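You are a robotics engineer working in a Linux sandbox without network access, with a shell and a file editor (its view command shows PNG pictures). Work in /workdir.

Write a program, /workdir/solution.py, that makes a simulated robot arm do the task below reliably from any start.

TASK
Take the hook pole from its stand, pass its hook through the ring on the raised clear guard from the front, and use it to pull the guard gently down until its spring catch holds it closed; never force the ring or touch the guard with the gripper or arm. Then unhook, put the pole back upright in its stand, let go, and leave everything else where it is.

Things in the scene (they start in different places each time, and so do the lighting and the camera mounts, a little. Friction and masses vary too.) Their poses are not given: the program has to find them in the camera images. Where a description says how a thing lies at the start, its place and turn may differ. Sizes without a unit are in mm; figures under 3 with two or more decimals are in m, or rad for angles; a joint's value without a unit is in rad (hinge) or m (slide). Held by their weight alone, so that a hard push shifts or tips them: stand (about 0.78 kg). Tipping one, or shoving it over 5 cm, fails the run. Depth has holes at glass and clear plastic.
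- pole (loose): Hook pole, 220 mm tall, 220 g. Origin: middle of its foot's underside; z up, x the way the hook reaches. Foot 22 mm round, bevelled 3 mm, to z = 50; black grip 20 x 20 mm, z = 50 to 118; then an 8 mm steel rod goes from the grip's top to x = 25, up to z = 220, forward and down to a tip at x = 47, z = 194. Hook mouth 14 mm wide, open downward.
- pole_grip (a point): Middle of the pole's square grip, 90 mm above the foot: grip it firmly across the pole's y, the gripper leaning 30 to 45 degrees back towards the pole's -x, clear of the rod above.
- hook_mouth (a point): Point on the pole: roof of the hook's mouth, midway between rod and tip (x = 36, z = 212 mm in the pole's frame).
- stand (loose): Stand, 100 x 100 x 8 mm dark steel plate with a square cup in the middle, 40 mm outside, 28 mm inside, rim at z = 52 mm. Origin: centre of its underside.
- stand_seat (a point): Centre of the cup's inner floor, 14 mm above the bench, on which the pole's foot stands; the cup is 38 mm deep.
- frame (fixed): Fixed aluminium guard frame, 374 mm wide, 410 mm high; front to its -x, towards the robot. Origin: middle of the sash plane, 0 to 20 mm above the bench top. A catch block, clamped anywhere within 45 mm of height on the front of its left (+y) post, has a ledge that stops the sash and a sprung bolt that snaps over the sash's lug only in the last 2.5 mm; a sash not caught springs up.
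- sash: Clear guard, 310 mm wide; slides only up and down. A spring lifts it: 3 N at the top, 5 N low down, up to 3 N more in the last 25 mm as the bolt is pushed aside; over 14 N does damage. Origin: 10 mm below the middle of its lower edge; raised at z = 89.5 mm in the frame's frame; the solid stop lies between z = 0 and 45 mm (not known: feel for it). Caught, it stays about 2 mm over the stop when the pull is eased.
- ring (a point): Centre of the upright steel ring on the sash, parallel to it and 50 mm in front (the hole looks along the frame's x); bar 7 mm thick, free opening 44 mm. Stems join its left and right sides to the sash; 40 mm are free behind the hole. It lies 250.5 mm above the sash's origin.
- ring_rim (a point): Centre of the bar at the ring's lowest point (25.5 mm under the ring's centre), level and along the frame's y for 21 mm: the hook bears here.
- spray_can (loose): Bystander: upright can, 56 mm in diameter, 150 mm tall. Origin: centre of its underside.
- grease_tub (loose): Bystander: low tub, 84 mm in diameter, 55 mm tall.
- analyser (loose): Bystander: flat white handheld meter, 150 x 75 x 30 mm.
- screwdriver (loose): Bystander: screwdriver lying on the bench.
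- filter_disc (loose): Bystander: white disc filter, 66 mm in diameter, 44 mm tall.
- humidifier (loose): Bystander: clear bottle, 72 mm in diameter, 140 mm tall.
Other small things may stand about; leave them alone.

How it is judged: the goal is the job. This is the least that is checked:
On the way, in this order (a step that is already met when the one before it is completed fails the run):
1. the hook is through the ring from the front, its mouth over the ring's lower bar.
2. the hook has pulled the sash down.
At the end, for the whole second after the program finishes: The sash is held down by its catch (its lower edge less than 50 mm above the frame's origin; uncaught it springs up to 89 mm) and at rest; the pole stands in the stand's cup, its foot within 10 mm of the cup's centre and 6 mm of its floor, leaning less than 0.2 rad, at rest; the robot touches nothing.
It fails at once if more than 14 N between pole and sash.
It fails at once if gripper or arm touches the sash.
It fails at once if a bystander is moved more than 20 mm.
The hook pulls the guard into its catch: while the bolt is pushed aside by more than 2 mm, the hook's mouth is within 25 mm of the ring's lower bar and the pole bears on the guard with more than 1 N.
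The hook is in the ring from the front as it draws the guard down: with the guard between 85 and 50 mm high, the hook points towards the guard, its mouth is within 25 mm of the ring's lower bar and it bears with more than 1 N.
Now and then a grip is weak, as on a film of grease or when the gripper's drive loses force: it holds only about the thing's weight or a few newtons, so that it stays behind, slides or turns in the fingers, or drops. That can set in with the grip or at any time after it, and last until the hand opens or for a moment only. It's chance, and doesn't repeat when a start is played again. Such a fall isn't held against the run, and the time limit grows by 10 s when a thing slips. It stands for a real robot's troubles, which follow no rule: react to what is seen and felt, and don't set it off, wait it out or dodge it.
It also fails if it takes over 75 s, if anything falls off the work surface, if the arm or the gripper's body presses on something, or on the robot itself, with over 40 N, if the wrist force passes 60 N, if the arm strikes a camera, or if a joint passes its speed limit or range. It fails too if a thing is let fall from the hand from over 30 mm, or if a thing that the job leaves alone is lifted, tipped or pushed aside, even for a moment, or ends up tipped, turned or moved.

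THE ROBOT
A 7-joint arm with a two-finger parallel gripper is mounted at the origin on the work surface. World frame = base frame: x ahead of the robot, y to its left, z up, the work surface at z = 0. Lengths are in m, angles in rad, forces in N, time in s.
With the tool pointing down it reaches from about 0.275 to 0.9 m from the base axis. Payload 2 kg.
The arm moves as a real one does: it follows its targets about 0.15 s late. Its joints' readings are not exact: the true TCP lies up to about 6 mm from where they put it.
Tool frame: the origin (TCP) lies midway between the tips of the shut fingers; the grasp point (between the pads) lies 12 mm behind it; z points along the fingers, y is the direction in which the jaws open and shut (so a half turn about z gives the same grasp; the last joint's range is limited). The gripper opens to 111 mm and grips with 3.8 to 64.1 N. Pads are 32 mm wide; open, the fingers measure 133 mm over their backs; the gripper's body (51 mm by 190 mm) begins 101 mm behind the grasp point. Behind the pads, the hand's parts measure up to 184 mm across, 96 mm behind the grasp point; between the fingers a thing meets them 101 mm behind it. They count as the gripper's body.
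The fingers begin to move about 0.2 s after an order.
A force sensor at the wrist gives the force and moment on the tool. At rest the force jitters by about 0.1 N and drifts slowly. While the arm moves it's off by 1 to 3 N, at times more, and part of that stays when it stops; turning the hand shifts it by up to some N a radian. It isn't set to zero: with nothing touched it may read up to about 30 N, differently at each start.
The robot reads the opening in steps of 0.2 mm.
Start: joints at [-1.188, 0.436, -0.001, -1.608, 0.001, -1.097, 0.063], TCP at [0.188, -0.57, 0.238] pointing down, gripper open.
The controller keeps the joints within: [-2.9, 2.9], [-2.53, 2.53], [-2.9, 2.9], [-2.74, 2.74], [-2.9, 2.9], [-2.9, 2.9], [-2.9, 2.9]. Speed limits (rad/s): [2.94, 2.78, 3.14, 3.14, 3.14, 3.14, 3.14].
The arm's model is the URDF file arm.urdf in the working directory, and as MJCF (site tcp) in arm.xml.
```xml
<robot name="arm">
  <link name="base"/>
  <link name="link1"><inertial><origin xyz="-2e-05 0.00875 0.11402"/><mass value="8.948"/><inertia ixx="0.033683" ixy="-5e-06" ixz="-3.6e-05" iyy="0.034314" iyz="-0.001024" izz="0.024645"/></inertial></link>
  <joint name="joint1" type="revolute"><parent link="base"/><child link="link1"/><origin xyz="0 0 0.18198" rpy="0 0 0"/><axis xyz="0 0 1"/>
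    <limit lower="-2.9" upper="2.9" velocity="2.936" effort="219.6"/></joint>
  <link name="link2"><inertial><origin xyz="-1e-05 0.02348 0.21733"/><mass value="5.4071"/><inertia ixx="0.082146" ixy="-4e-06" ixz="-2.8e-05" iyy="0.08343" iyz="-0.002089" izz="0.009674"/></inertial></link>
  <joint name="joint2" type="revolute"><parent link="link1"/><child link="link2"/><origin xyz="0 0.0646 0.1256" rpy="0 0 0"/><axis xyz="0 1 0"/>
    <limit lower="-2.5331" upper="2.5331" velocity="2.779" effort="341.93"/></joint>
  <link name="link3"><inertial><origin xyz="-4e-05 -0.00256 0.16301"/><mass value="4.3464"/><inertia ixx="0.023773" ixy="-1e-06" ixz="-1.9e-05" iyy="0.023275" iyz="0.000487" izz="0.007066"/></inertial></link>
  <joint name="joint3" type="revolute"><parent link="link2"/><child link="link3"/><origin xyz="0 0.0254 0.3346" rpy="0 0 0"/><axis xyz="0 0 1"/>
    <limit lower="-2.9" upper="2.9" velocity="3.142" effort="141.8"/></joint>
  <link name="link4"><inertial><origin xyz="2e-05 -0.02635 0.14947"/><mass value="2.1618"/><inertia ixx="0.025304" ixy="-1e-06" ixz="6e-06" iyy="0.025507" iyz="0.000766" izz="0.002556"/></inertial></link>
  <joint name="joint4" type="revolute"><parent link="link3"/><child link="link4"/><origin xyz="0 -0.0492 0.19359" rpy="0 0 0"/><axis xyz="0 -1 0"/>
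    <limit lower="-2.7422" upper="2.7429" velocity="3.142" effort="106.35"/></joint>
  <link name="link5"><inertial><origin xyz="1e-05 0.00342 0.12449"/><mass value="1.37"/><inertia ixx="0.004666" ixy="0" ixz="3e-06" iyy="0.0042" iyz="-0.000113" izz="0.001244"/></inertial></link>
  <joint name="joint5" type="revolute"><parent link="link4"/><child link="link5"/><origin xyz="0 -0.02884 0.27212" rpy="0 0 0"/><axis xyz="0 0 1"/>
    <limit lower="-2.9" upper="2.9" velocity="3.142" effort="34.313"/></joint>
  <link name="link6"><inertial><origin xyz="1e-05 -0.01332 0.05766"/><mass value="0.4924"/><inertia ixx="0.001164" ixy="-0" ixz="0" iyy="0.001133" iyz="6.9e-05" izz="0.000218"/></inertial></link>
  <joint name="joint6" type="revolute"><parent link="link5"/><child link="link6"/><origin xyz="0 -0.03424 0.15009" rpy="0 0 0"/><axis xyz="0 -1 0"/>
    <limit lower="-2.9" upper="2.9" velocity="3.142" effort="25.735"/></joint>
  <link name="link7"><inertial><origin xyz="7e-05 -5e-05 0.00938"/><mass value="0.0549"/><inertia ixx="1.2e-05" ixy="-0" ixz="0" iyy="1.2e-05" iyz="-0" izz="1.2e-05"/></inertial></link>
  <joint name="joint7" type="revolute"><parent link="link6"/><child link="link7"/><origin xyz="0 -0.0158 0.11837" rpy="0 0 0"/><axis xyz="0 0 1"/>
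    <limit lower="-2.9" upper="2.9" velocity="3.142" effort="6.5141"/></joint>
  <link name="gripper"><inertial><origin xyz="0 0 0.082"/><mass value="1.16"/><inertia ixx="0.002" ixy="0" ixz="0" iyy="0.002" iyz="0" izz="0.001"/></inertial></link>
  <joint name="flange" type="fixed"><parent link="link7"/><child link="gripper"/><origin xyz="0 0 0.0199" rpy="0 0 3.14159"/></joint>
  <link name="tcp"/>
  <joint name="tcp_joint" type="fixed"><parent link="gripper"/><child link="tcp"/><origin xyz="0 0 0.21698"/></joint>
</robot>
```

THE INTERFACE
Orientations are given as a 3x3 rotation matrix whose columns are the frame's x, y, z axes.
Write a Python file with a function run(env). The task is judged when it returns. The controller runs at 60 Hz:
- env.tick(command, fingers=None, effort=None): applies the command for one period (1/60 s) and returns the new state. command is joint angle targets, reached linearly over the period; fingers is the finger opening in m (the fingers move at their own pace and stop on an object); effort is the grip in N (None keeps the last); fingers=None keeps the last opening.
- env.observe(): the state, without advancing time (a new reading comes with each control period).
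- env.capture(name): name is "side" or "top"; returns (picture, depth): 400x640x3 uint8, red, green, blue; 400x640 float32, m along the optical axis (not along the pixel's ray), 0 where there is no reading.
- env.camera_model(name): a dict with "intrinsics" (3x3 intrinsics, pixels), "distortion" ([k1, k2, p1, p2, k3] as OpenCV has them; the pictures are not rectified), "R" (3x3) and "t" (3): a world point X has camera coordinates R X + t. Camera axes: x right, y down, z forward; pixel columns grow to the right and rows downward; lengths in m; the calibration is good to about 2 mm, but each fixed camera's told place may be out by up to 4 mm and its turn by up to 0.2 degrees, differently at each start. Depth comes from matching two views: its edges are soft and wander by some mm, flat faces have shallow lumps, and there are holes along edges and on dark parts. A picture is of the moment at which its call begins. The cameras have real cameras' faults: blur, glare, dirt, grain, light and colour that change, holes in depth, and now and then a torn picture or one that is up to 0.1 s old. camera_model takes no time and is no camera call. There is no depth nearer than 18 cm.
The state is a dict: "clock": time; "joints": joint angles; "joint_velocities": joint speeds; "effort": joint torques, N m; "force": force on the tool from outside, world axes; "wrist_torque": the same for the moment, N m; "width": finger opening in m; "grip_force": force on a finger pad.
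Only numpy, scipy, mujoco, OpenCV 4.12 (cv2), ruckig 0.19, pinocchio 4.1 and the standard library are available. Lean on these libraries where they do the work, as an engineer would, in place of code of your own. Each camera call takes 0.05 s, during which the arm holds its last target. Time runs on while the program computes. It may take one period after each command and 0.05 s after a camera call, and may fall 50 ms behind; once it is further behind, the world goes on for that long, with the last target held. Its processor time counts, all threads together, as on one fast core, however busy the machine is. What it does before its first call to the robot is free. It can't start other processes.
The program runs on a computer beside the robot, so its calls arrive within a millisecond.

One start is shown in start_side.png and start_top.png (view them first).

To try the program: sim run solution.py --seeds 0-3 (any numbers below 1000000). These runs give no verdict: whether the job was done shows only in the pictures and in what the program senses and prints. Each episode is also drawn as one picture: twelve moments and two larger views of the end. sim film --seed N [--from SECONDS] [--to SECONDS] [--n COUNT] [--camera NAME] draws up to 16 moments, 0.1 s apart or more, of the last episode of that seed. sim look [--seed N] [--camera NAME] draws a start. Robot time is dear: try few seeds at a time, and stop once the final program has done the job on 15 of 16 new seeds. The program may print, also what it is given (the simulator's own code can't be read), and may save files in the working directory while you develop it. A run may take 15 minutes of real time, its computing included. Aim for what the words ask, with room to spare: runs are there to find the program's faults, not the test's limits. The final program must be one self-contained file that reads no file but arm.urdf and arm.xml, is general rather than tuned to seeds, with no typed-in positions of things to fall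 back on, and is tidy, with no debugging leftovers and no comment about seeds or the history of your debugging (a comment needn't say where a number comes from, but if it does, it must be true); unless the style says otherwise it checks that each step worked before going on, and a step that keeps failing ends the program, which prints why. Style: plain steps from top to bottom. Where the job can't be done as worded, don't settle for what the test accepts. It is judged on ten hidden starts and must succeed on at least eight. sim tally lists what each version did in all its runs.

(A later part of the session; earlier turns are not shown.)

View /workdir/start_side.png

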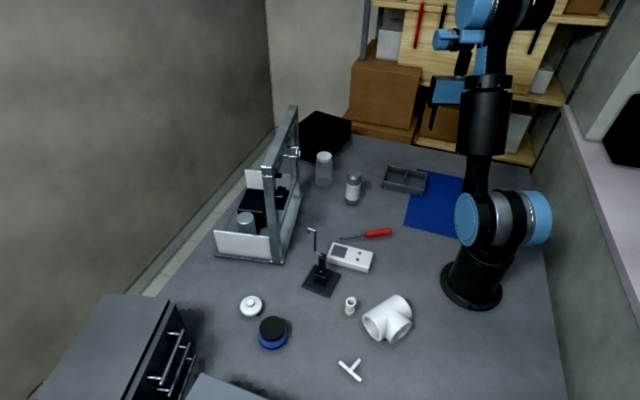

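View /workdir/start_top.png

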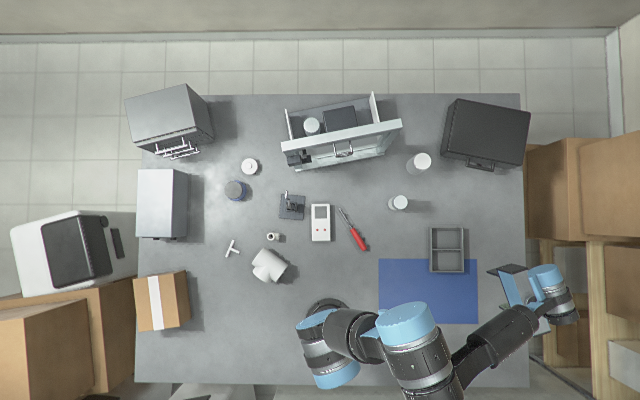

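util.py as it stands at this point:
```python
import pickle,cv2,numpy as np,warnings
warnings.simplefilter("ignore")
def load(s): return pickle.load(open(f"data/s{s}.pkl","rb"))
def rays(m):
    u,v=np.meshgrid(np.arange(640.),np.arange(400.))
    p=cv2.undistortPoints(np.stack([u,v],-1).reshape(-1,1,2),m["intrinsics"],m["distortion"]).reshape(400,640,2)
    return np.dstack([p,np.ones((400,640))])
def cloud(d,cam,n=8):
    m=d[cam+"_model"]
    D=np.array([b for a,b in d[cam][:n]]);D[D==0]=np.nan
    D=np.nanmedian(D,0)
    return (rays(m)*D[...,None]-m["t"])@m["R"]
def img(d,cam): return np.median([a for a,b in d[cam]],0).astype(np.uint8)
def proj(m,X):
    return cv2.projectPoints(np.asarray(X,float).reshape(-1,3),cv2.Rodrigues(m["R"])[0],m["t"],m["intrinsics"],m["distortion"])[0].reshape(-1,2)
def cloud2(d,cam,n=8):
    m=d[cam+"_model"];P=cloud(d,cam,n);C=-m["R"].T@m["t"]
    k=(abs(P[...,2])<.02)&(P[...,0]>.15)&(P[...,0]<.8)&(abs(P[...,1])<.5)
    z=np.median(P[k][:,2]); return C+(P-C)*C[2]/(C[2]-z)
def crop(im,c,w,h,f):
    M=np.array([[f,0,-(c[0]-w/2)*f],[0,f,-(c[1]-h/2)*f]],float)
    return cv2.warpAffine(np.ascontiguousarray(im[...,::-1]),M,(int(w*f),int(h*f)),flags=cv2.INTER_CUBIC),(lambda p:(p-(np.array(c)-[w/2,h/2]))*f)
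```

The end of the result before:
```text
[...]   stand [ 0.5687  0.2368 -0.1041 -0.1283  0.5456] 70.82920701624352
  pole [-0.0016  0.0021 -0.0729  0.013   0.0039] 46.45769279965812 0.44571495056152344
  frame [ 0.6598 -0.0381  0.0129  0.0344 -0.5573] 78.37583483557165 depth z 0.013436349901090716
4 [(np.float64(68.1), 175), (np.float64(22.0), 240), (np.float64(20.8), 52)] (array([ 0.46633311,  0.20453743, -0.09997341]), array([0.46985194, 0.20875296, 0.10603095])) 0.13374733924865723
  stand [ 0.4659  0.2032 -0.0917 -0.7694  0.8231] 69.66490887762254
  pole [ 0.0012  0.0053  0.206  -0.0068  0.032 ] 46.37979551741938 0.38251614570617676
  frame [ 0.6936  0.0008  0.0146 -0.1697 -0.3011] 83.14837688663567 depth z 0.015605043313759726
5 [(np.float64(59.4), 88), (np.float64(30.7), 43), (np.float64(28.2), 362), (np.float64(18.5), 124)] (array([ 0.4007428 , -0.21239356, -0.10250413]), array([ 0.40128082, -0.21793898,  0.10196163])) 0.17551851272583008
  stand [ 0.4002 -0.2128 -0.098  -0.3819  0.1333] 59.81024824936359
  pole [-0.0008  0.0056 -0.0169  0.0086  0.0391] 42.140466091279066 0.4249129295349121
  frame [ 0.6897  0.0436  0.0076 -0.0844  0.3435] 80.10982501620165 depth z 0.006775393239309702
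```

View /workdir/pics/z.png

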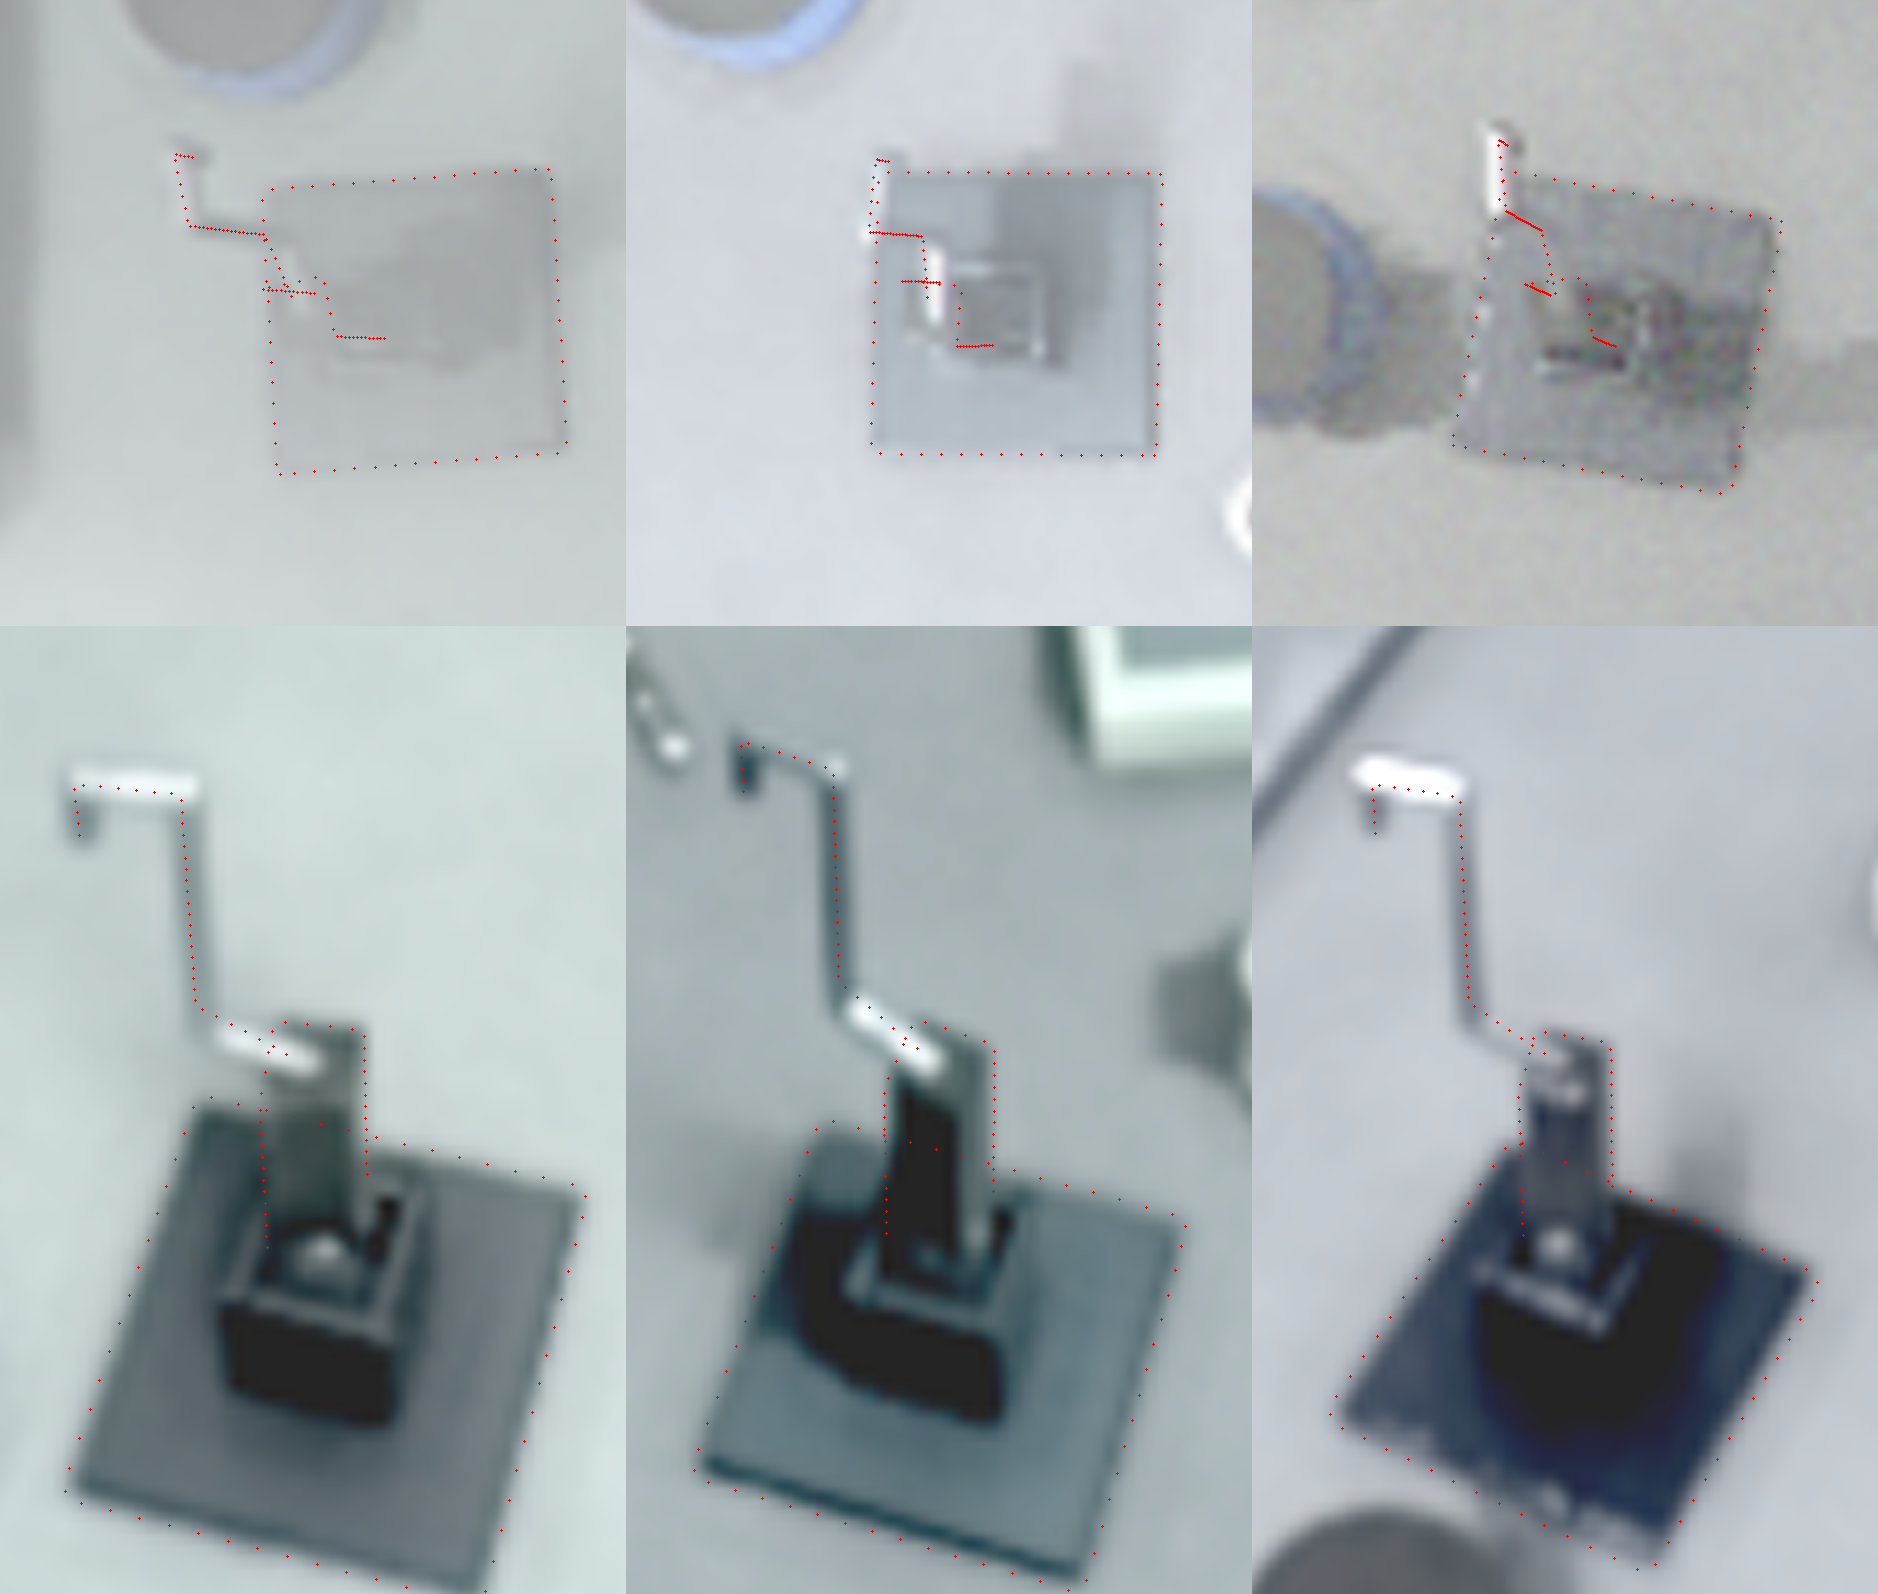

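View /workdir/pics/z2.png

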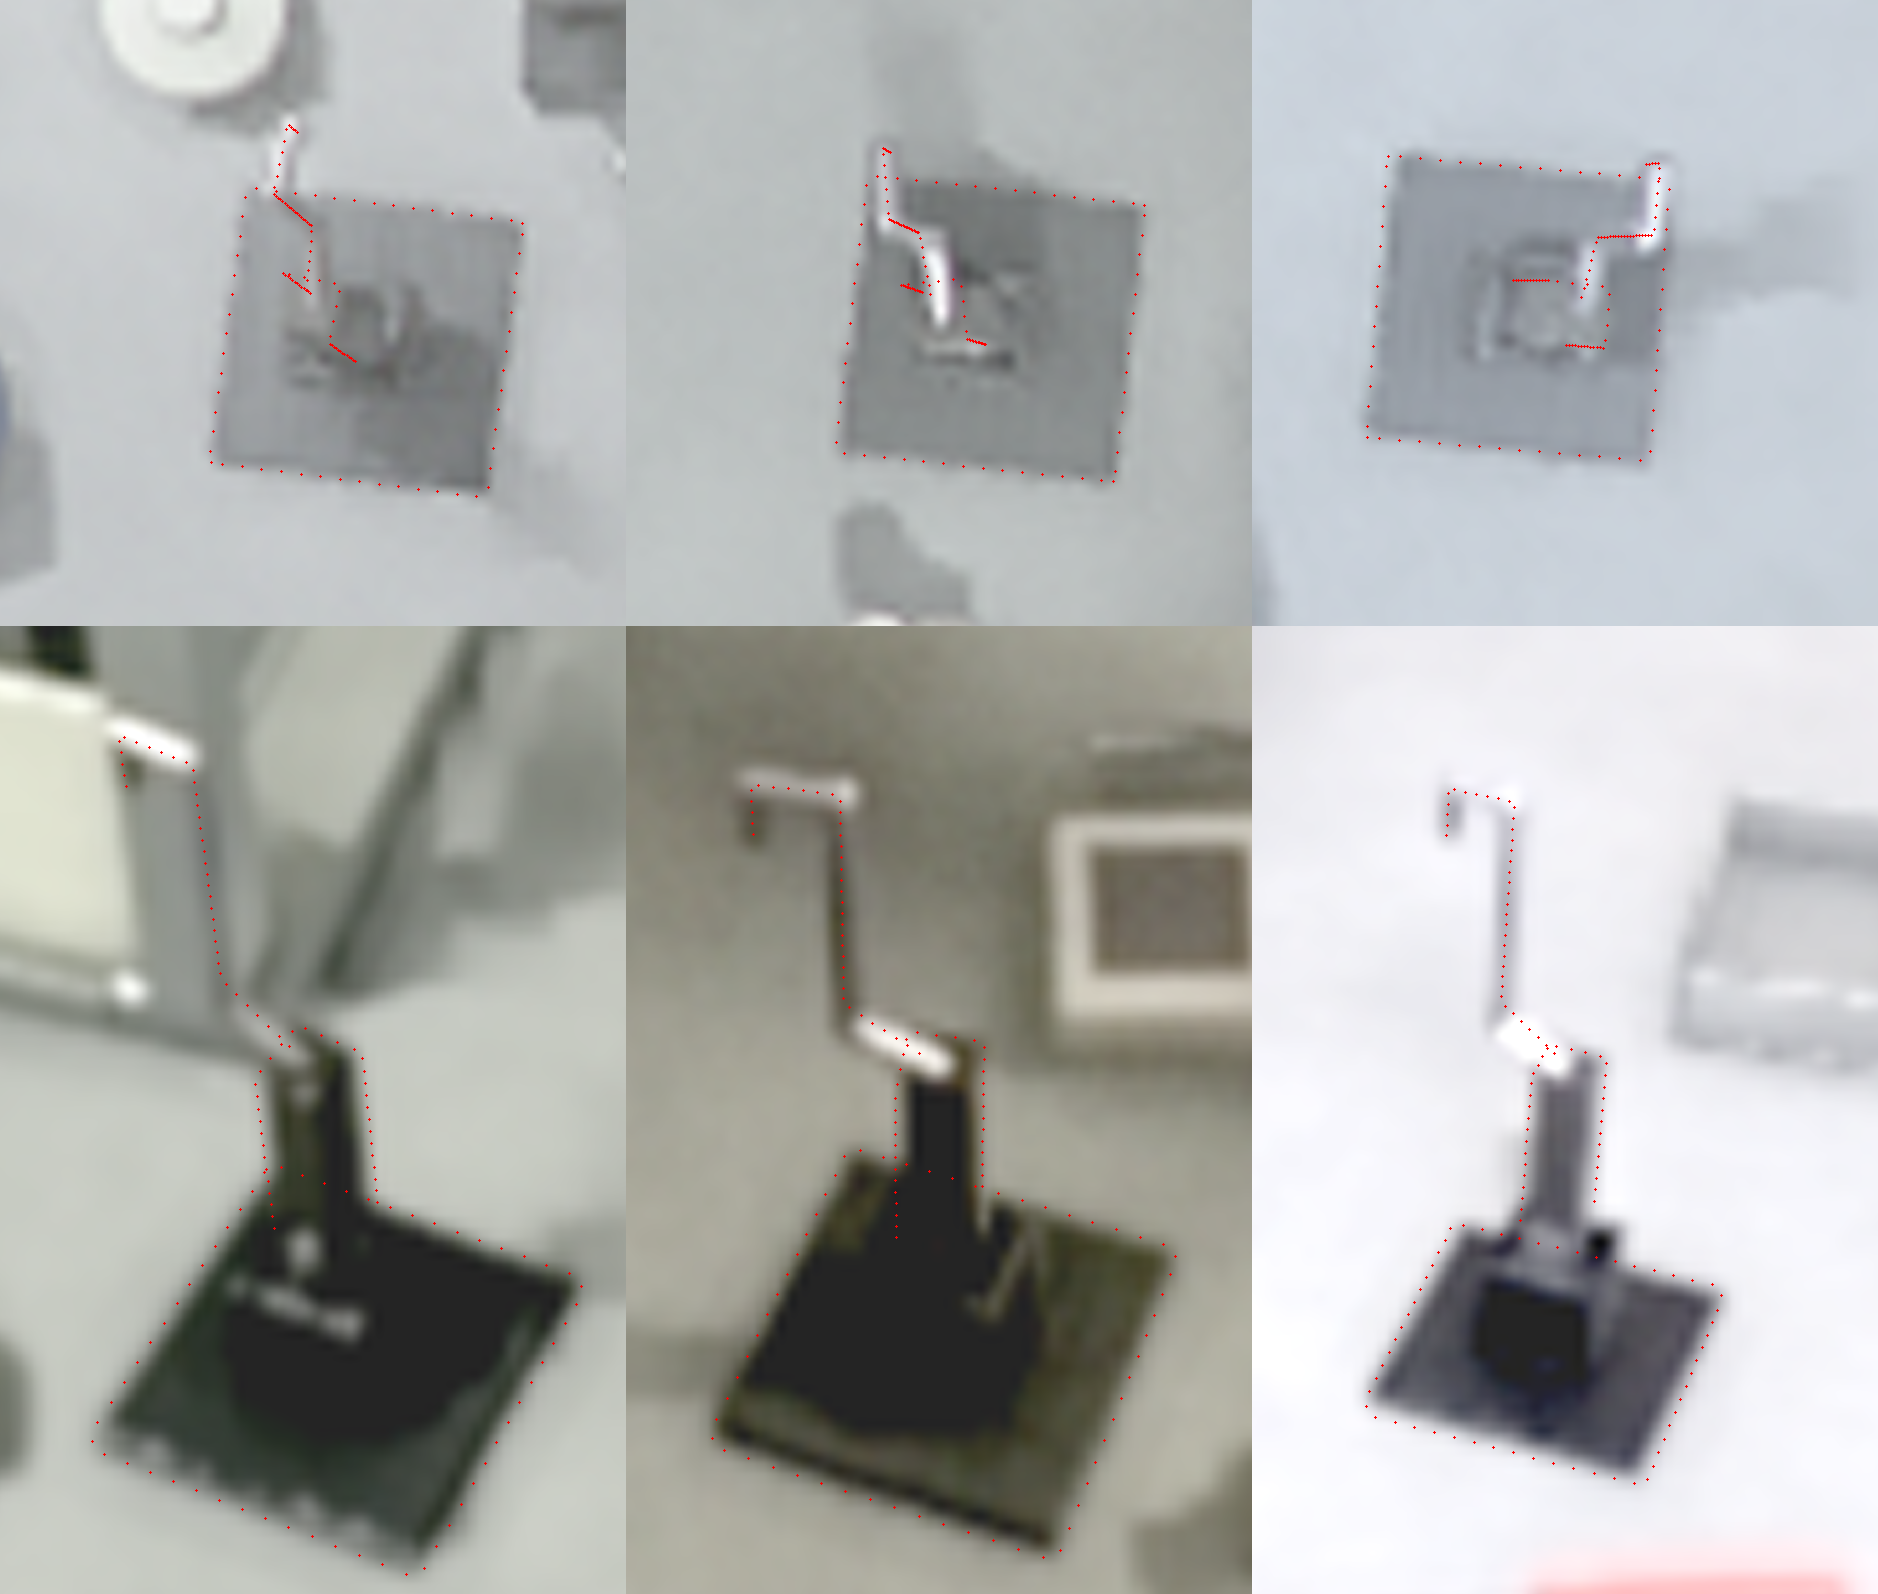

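```bash
cd /workdir; cat > solution.py <<'E'
"""Pull a guard shut with a hook pole, then put the pole back in its stand."""
import cv2
import mujoco
import numpy as np
import ruckig
from numpy.linalg import inv, norm
from scipy import ndimage
from scipy.optimize import differential_evolution
from scipy.spatial.transform import Rotation

MM = 1e-3
DT = 1 / 60


class Failure(Exception):
    """A step that did not work."""


# ---------------------------------------------------------------- geometry

def pose(x=0.0, y=0.0, z=0.0, yaw=0.0, pitch=0.0, roll=0.0):
    """A 4x4 pose, or a stack of them if the arguments are arrays."""
    values = np.stack(np.broadcast_arrays(x, y, z, yaw, pitch, roll), -1).astype(float)
    T = np.zeros(values.shape[:-1] + (4, 4))
    T[..., :3, :3] = Rotation.from_euler("ZYX", values[..., 3:]).as_matrix()
    T[..., :3, 3] = values[..., :3]
    T[..., 3, 3] = 1
    return T


def apply(T, points):
    """Transform one point by one pose, or many points by one or many poses."""
    origin = T[..., None, :3, 3] if np.ndim(points) > 1 else T[:3, 3]
    return np.asarray(points) @ np.swapaxes(T[..., :3, :3], -1, -2) + origin


def difference(a, b):
    """The shift and the rotation vector, in world axes, that take pose a to pose b."""
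    return np.r_[b[:3, 3] - a[:3, 3], Rotation.from_matrix(b[:3, :3] @ a[:3, :3].T).as_rotvec()]


def displaced(T, shift, turn=(0, 0, 0)):
    """Pose T shifted and turned in world axes."""
    T = T.copy()
    T[:3, 3] += shift
    T[:3, :3] = Rotation.from_rotvec(turn).as_matrix() @ T[:3, :3]
    return T


def strokes(segments, step):
    """Points along line segments given in mm: rows of (position in m, direction)."""
    rows = []
    for a, b in np.asarray(segments, float):
        count = max(1, round(norm(b - a) / step))
        rows += [[(a + (b - a) * (i + 0.5) / count) * MM, (b - a) / norm(b - a)] for i in range(count)]
    return np.array(rows)


def outline(low, high, eye):
    """The edges of a box that form its outline as seen from eye (all in mm)."""
    box = np.array([low, high], float)
    facing = np.array([eye < box[0], eye > box[1]])
    edges = []
    for i, j in ((0, 1), (1, 2), (2, 0)):
        for a, b in np.ndindex(2, 2):
            if facing[a, i] != facing[b, j]:
                edge = box.copy()
                edge[:, i], edge[:, j] = box[a, i], box[b, j]
                edges.append(edge)
    return edges


BENDS = [(2, 0, 119), (25, 0, 133), (25, 0, 216), (47, 0, 216), (47, 0, 196)]
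ROD = strokes(list(zip(BENDS, BENDS[1:])), 4)
BEAM = np.vstack([strokes([((x, -180, 410), (x, 180, 410)) for x in (-15, 15)], 15),
                  strokes([((-12, y, 410), (12, y, 410)) for y in (-187, 187)], 3)])
FRAME_HEIGHT = 410 * MM
SEAT_HEIGHT = 14 * MM
RING = np.array([-50, 0, 340]) * MM          # centre of the raised ring, in the frame's frame
HOOK = np.array([36, 0, 205.5]) * MM         # middle of the hook, in the pole's frame
GRIP = np.array([0, 0, 90]) * MM
LEAN = np.radians(33)
TCP_ON_POLE = pose(*GRIP, pitch=np.pi - LEAN) @ pose(z=12 * MM)


# ---------------------------------------------------------------- seeing

def best_fit(score, centre, reach, rounds=30, size=120):
    """The parameters within centre +- reach at which a vectorised score is highest, and that score."""
    centre, reach = np.asarray(centre, float), np.asarray(reach, float)
    fit = differential_evolution(lambda x: -score(*x), np.c_[centre - reach, centre + reach], x0=centre,
                                 popsize=size // len(centre), maxiter=rounds, mutation=(0.3, 0.8),
                                 recombination=0.9, tol=0, polish=False, vectorized=True,
                                 updating="deferred", seed=0)
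    return fit.x, -fit.fun


class Camera:
    """A fixed camera and its latest picture, against which models of things are scored."""

    def __init__(self, env, name):
        self.env, self.name = env, name
        model = env.camera_model(name)
        self.K, self.R, self.t = model["intrinsics"], model["R"], model["t"]
        self.eye = -self.R.T @ self.t
        self.rectify = cv2.initUndistortRectifyMap(self.K, model["distortion"], None, self.K,
                                                   (640, 400), cv2.CV_32FC1)
        v, u = np.mgrid[:400, :640]
        self.rays = np.dstack([u, v, np.ones_like(u)]) @ inv(self.K).T @ self.R
        self.shift = np.zeros(2)             # correction of the told mounting, in pixels
        self.depth_scale = 1.0

    def look(self, count=3):
        """Take the median of a few pictures, which removes grain and torn ones."""
        pictures, depths = zip(*[self.env.capture(self.name) for _ in range(count)])
        picture = np.sort(pictures, 0)[count // 2].astype(np.float32)
        self.picture = (cv2.remap(picture, *self.rectify, cv2.INTER_LINEAR) / 255 + 0.02) ** 0.7
        self.depth = cv2.remap(np.sort(depths, 0)[count // 2], *self.rectify, cv2.INTER_NEAREST)
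        grey = cv2.cvtColor(self.picture, cv2.COLOR_RGB2GRAY)
        self.gradient = np.dstack([cv2.Scharr(grey, -1, 1, 0), cv2.Scharr(grey, -1, 0, 1)]) / 32

    def cloud(self):
        """The depth readings above the bench within the arm's reach, as world points."""
        points = (self.eye + self.rays * self.depth[..., None] * self.depth_scale)[self.depth > 0]
        x, y, z = points.T
        return points[(x > 0.2) & (x < 0.85) & (abs(y) < 0.55) & (z > -0.03)]

    def level(self):
        """Scale the depth so that the bench lies at z = 0."""
        z = self.cloud()[:, 2]
        self.depth_scale *= self.eye[2] / (self.eye[2] - np.median(z[z < 0.02]))

    def eye_in(self, T):
        return apply(inv(T), self.eye) / MM

    def project(self, points):
        c = points @ self.R.T + self.t
        return c[..., :2] / c[..., 2:] * np.diag(self.K)[:2] + self.K[:2, 2] + self.shift

    @staticmethod
    def sample(image, pixels):
        return cv2.remap(image, pixels.astype(np.float32), None, cv2.INTER_CUBIC)

    def draw(self, T, lines):
        """For each stroke: its pixel, its normal in the picture, and its foreshortening."""
        pixels = self.project(apply(T, lines[:, 0]))
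        along = self.project(apply(T, lines[:, 0] + 3 * MM * lines[:, 1])) - pixels
        length = norm(along, axis=-1)
        return pixels, along[..., ::-1] * [1, -1] / length[..., None], length

    def edge_score(self, T, lines, shift=0):
        """How well the lines, at each pose in T, lie on steps in brightness."""
        pixels, normals, weights = self.draw(T, lines)
        step = abs((self.sample(self.gradient, pixels + shift) * normals).sum(-1))
        return (weights * step / (step + 0.03)).sum(-1)

    def rod_score(self, T, lines):
        """How well the lines, at each pose in T, lie on thin stripes, bright or dark."""
        pixels, normals, weights = self.draw(T, lines)
        middle, left, right = (self.sample(self.picture, pixels + k * normals) for k in (0, -2.2, 2.2))
        stripe = np.sqrt(((middle - left) * (middle - right)).mean(-1).clip(0))
        return (weights * stripe / (stripe + 0.06)).sum(-1)


def find_stand(top, side):
    """Fit the stand's plate under each small, tall thing; the best fit also aligns the two cameras."""
    points = np.vstack([top.cloud(), side.cloud()])
    points = points[(points[:, 2] > 0.075) & (points[:, 2] < 0.135), :2]
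    cells = tuple(((points - points.min(0)) / 0.008).astype(int).T)
    counts = np.zeros(np.max(cells, 1) + 1)
    np.add.at(counts, cells, 1)
    labels, count = ndimage.label(counts >= 3, np.ones((3, 3)))

    def plate_score(near):
        in_top, in_side = (strokes(outline((-50, -50, 0), (50, 50, 8), camera.eye_in(near)), 7)
                           for camera in (top, side))

        def score(x, y, yaw, u=0.0, v=0.0):
            T = pose(x, y, 0, yaw)
            return top.edge_score(T, in_top) + side.edge_score(T, in_side, np.c_[u, v][:, None])
        return score

    fits = []
    for label in range(1, count + 1):
        blob = points[labels[cells] == label]
        if len(blob) >= 20 and np.ptp(blob, axis=0).max() < 0.12:
            x, y = np.median(blob, 0)
            fits.append(best_fit(plate_score(pose(x, y)), (x, y, 0), (0.02, 0.02, np.pi / 4), rounds=8))
    if not fits:
        raise Failure("nothing that could be the stand is in sight")
    (x, y, yaw), _ = max(fits, key=lambda fit: fit[1])
    (x, y, yaw, *shift), score = best_fit(plate_score(pose(x, y, 0, yaw)), (x, y, yaw, 0, 0),
                                          (0.01, 0.01, 0.1, 4, 4))
    print("stand", x, y, yaw, shift, score)
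    side.shift = np.array(shift)
    return pose(x, y, 0, yaw)


def find_frame(top, side):
    """Find the frame's top beam in depth, then fit its edges in both pictures."""
    points = top.cloud()
    points = points[(points[:, 2] > FRAME_HEIGHT - 0.025) & (points[:, 2] < FRAME_HEIGHT + 0.04)]
    cells = tuple(((points[:, :2] - points[:, :2].min(0)) / 0.008).astype(int).T)
    grid = np.zeros(np.max(cells, 1) + 1)
    grid[cells] = 1
    labels = ndimage.label(grid)[0][cells]
    beam = points[labels == np.bincount(labels).argmax()]
    (x, y), size, angle = cv2.minAreaRect(beam[:, :2].astype(np.float32))
    yaw = (np.radians(angle) + np.pi / 4) % (np.pi / 2) - np.pi / 4
    z = np.percentile(beam[:, 2], 75) - FRAME_HEIGHT

    def score(*values):
        T = pose(*values)
        return top.edge_score(T, BEAM) + side.edge_score(T, BEAM)
    values, quality = best_fit(score, (x, y, z, yaw), (0.008, 0.008, 0.006, 0.03))
    print("frame", values, z, quality, size)
    values[2] = np.clip((values[2] + z) / 2, 0, 0.02)
    return pose(*values)


def pole_score(top, side, near):
    """A score for poses of the pole that are close to the given one."""
    sides = outline((-10, -10, 55), (10, 10, 118), side.eye_in(near))
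    grip = strokes([edge for edge in sides if edge[1, 2] > 100], 5)
    return lambda T: top.rod_score(T, ROD) + side.rod_score(T, ROD) + side.edge_score(T, grip)


def find_pole_in_stand(top, side, stand):
    seat = stand @ pose(z=SEAT_HEIGHT)
    score = pole_score(top, side, seat)
    values, quality = best_fit(lambda x, y, yaw: score(seat @ pose(x, y, 0, yaw)), (0, 0, 0), (0.004, 0.004, np.pi), rounds=20)
    print("pole", values, quality)
    return seat @ pose(*values[:2], 0, values[2])


# ---------------------------------------------------------------- moving

class Arm:
    """The arm. Its poses are those of a pole that sits in the hand exactly as intended."""

    def __init__(self, env):
        self.env = env
        self.model = mujoco.MjModel.from_xml_path("arm.xml")
        self.data = mujoco.MjData(self.model)
        self.state = env.observe()
        self.joints = self.state["joints"].copy()
        self.target = self.forward(self.joints)

    def tcp(self, joints):
        self.data.qpos[:] = joints
        mujoco.mj_kinematics(self.model, self.data)
        T = np.eye(4)
        T[:3, :3], T[:3, 3] = self.data.site_xmat[0].reshape(3, 3), self.data.site_xpos[0]
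        return T

    def forward(self, joints):
        return self.tcp(joints) @ inv(TCP_ON_POLE)

    def solve(self, target, joints, rounds=3):
        """Damped inverse kinematics from the given joints."""
        J = np.zeros((6, 7))
        for _ in range(rounds):
            error = difference(self.tcp(joints), target @ TCP_ON_POLE)
            mujoco.mj_comPos(self.model, self.data)
            mujoco.mj_jacSite(self.model, self.data, J[:3], J[3:], 0)
            joints = joints + J.T @ np.linalg.solve(J @ J.T + 1e-4 * np.eye(6), error)
        return joints

    def here(self):
        return self.forward(self.state["joints"])

    def tick(self, **hand):
        self.state = self.env.tick(self.joints, **hand)

    def step(self, target):
        self.target, self.joints = target, self.solve(target, self.joints)
        self.tick()

    def rest(self, seconds):
        """Hold still; returns the mean force over the last tenth of a second."""
        forces = []
        for _ in range(round(seconds / DT)):
            self.tick()
            forces.append(self.state["force"])
        return np.mean(forces[-6:], 0)

    def move(self, target, speed=0.35):
        start, change = self.target, difference(self.target, target)
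        length = max(norm(change[:3]), 0.3 * norm(change[3:]), 1e-6)
        plan, path = ruckig.InputParameter(1), ruckig.Trajectory(1)
        plan.target_position = [length]
        plan.max_velocity, plan.max_acceleration, plan.max_jerk = [speed], [0.8], [6.0]
        ruckig.Ruckig(1).calculate(plan, path)
        for t in np.arange(DT, path.duration + DT, DT):
            share = path.at_time(min(t, path.duration))[0][0] / length
            self.step(displaced(start, share * change[:3], share * change[3:]))
E
cat > t3.py <<'E'
from util import load
from solution import *
import time
np.set_printoptions(precision=3,suppress=True,linewidth=160)
Q0=np.array([-1.188, 0.436, -0.001, -1.608, 0.001, -1.097, 0.063])
class Env:
    def __init__(s,d=None): s.d=d;s.i=0;s.q=[Q0]
    def camera_model(s,n): return s.d[n+"_model"]
    def capture(s,n): s.i+=1;return s.d[n][s.i%8]
    def observe(s): return dict(joints=s.q[-1],force=np.zeros(3))
    def tick(s,q,**k): s.q.append(q);return s.observe()
if __name__=="__main__":
  for s in range(6):
    env=Env(load(s));t=time.time()
    top,side=Camera(env,"top"),Camera(env,"side")
    for c in top,side: c.look(5);c.level()
    S=find_stand(top,side);F=find_frame(top,side);P=find_pole_in_stand(top,side,S);print(time.time()-t)
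    a=Arm(env)
    if s==0:print(a.tcp(Q0),TCP_ON_POLE)
    R=F@pose(*(RING-HOOK))
    for T in [displaced(a.target,(0.1,0,.15)),P@pose(-.06,0,.2),P,P@pose(z=.17),R@pose(-.05),R,R@pose(z=-.11)]:
        n=len(env.q);a.move(T);print("   ",a.joints,abs(np.diff(env.q[n-1:],axis=0)).max()*60,norm(difference(a.here(),T)))
E
python3 t3.py
```

```text
stand 0.4559917633145513 0.4014623794563438 0.06514969758189365 [np.float64(2.3393857871476627), np.float64(0.5265662305712677)] 73.61664736817468
frame [ 0.582 -0.07  -0.004 -0.192] -0.002329353576844606 85.53176227937567 (0.37449800968170166, 0.0338796004652977)
pole [0.    0.002 0.144] 48.61097711583214
0.6801629066467285
[[ 0.313 -0.95   0.001  0.188]
 [-0.95  -0.313 -0.    -0.57 ]
 [ 0.001 -0.001 -1.     0.239]
 [ 0.     0.     0.     1.   ]] [[-0.839  0.     0.545  0.007]
 [ 0.     1.     0.     0.   ]
 [-0.545  0.    -0.839  0.08 ]
 [ 0.     0.     0.     1.   ]]
    [-1.089  0.411  0.072 -1.269 -0.028 -1.462  0.232] 0.665253718034875 4.561926641237669e-15
    [-0.791 -0.87   1.434 -2.166  0.889 -0.716  3.174] 1.2571570958488376 4.938977560409326e-15
    [-1.186 -0.822  2.179 -2.236  1.31  -0.15   2.934] 1.264283938121955 4.122322320269093e-16
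    [-0.96  -0.85   1.599 -2.117  0.947 -0.626  3.124] 1.090849453556375 3.3336469670719624e-14
    [-1.164 -0.342  1.218 -2.559  0.828 -0.203  2.684] 0.5108123558003319 3.5831479895915975e-15
    [-1.391 -0.321  1.475 -2.49   0.788 -0.178  2.758] 0.7964666804426956 7.868542587198819e-16
    [-2.193 -0.353  2.721 -2.595  0.897  0.321  2.989] 3.4591884754250124 3.0470178817114754e-13
stand 0.418054940497371 0.34040259843624576 -0.02611187677011658 [np.float64(-0.0614903406554137), np.float64(-2.2698850750362594)] 71.92746377173276
frame [ 0.678  0.13  -0.005  0.181] -0.00021246653448903086 83.07858424061774 (0.04002328962087631, 0.3707656264305115)
pole [ 0.    -0.001 -0.104] 50.06893017475022
0.5713214874267578
    [-1.089  0.411  0.072 -1.269 -0.028 -1.462  0.232] 0.665253718034875 4.561926641237669e-15
    [-0.849 -1.17   1.28  -2.153  0.947 -1.015  3.388] 1.3478164155399242 1.0447896763901153e-14
    [-1.039 -1.26   1.785 -2.292  1.475 -0.633  3.13 ] 0.9091430857512073 4.855889539632594e-16
    [-0.98  -1.148  1.39  -2.149  1.036 -0.913  3.298] 0.8361607516804082 1.7973778549623736e-14
    [-1.429 -0.397  1.713 -2.36   1.135 -0.294  2.337] 1.3772888814550388 4.36739056771979e-13
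    [-1.614 -0.455  1.885 -2.251  1.139 -0.325  2.366] 0.5741663111136708 4.410495367030379e-16
    [-2.335 -0.419  2.936 -2.249  1.321  0.166  2.241] 2.902035076005607 6.378149890180648e-13
stand 0.5108482879223954 0.251656636734959 -0.13193383599381622 [np.float64(-0.8390594352628256), np.float64(1.3142436525511396)] 67.14490975783244
frame [ 0.672 -0.027  0.014 -0.161] 0.013871817710479961 86.29061052748925 (0.37428539991378784, 0.03925008326768875)
pole [-0.     0.001  0.189] 47.14590808153807
0.6672911643981934
    [-1.089  0.411  0.072 -1.269 -0.028 -1.462  0.232] 0.665253718034875 4.561926641237669e-15
    [-0.81  -0.626  1.374 -2.304  0.602 -0.524  3.308] 1.6751702906284205 8.104328229016853e-14
    [-1.473 -0.642  2.403 -2.395  0.854  0.102  3.325] 1.8745366079687464 2.7359741277120803e-16
    [-1.04  -0.585  1.62  -2.263  0.617 -0.412  3.305] 1.5411590508236284 1.2221578545705503e-13
    [-1.387 -0.346  1.608 -2.431  0.509 -0.189  3.144] 0.5574325885536036 3.45030337318441e-16
    [-1.629 -0.364  1.842 -2.335  0.494 -0.197  3.168] 0.7494135097252785 6.272028523271064e-16
    [-2.092 -0.478  2.51  -2.407  0.617  0.143  3.209] 1.561515415673016 1.3757265333812867e-14
stand 0.5687240813831529 0.23701029080475644 -0.10506759928351797 [np.float64(-0.08002773742735458), np.float64(0.4677337604245624)] 72.55237788173477
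frame [ 0.66  -0.038  0.013  0.033] 0.013541610417369232 81.35063432851663 (0.03972271829843521, 0.3710859715938568)
pole [ 0.     0.001 -0.051] 49.73387529836748
0.6739547252655029
    [-1.089  0.411  0.072 -1.269 -0.028 -1.462  0.232] 0.665253718034875 4.561926641237669e-15
    [-0.972 -0.566  1.607 -2.218  0.244 -0.52   3.863] 2.177396190210086 2.3881600884930867e-14
    [-1.524 -0.779  2.323 -2.291  0.422 -0.021  3.91 ] 1.2677322416175674 3.793304314557048e-16
    [-1.224 -0.567  1.829 -2.174  0.242 -0.429  3.855] 0.9503760755091761 6.764275998203486e-14
    [-0.88  -0.056  0.923 -2.425  0.185 -0.177  2.993] 1.709871800212106 7.32777872386851e-12
    [-1.015  0.031  1.127 -2.422 -0.469 -0.147  3.658] 2.3003418203213144 6.692028678494761e-11
    [ 0.205  0.477 -0.323 -2.317 -0.725  0.283  3.829] 6.834434096099783 2.069911438982833e-14
stand 0.4657142138227297 0.2032481458071296 -0.09178984049638891 [np.float64(-0.87806151115343), np.float64(0.8380706919239298)] 70.73019377467645
frame [ 0.694  0.001  0.015 -0.169] 0.015757359166519103 85.83913848796894 (0.3694530427455902, 0.0404098704457283)
pole [0.001 0.001 0.148] 47.90392527629806
0.5805432796478271
    [-1.089  0.411  0.072 -1.269 -0.028 -1.462  0.232] 0.665253718034875 4.561926641237669e-15
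    [-0.75  -0.703  1.173 -2.389  0.755 -0.6    3.053] 1.544295220926415 2.1589236006404514e-14
    [-1.495 -0.514  2.511 -2.527  1.099  0.229  3.092] 2.5785059663328935 1.8092960890422096e-15
    [-0.943 -0.62   1.413 -2.363  0.803 -0.455  3.032] 2.2903250635991323 1.680620913061796e-13
    [-1.482 -0.459  1.701 -2.351  0.751 -0.261  2.982] 0.9520189695499726 7.818992751317858e-14
    [-1.674 -0.481  1.862 -2.249  0.742 -0.276  2.987] 0.5903728348044446 3.888080944495774e-16
    [-2.055 -0.519  2.463 -2.313  0.889  0.065  2.961] 1.3910601881885398 1.982960666310153e-14
stand 0.3999897860631563 -0.2127186873484008 -0.09468059853686932 [np.float64(-0.44789047239034296), np.float64(0.11031044863894568)] 62.219715786022
frame [ 0.69   0.043  0.007 -0.085] 0.0066417506139933025 85.51847329955565 (0.374616414308548, 0.038135141134262085)
pole [ 0.     0.    -0.089] 45.63831864197975
0.6125514507293701
    [-1.089  0.411  0.072 -1.269 -0.028 -1.462  0.232] 0.665253718034875 4.561926641237669e-15
    [-0.778 -0.257  0.077 -2.34   0.526 -0.609  2.259] 1.407198599280739 1.41448978751095e-14
    [-0.762  0.351 -0.044 -2.441  1.95  -0.362  0.636] 3.8050235075906347 7.743965997245166e-15
    [-0.649 -0.096  0.066 -2.307  0.528 -0.446  2.319] 4.137197038721516 1.0557713165264204e-12
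    [-1.355 -0.304  1.772 -2.475 -0.083 -0.109  3.808] 2.978052565730094 2.7863268388109404e-12
    [-1.624 -0.327  2.026 -2.37  -0.092 -0.128  3.813] 0.82974859172944 6.817002272386156e-16
    [-1.947 -0.595  2.429 -2.443  0.013  0.219  3.873] 0.9300847809161716 1.2187360326954603e-15
```

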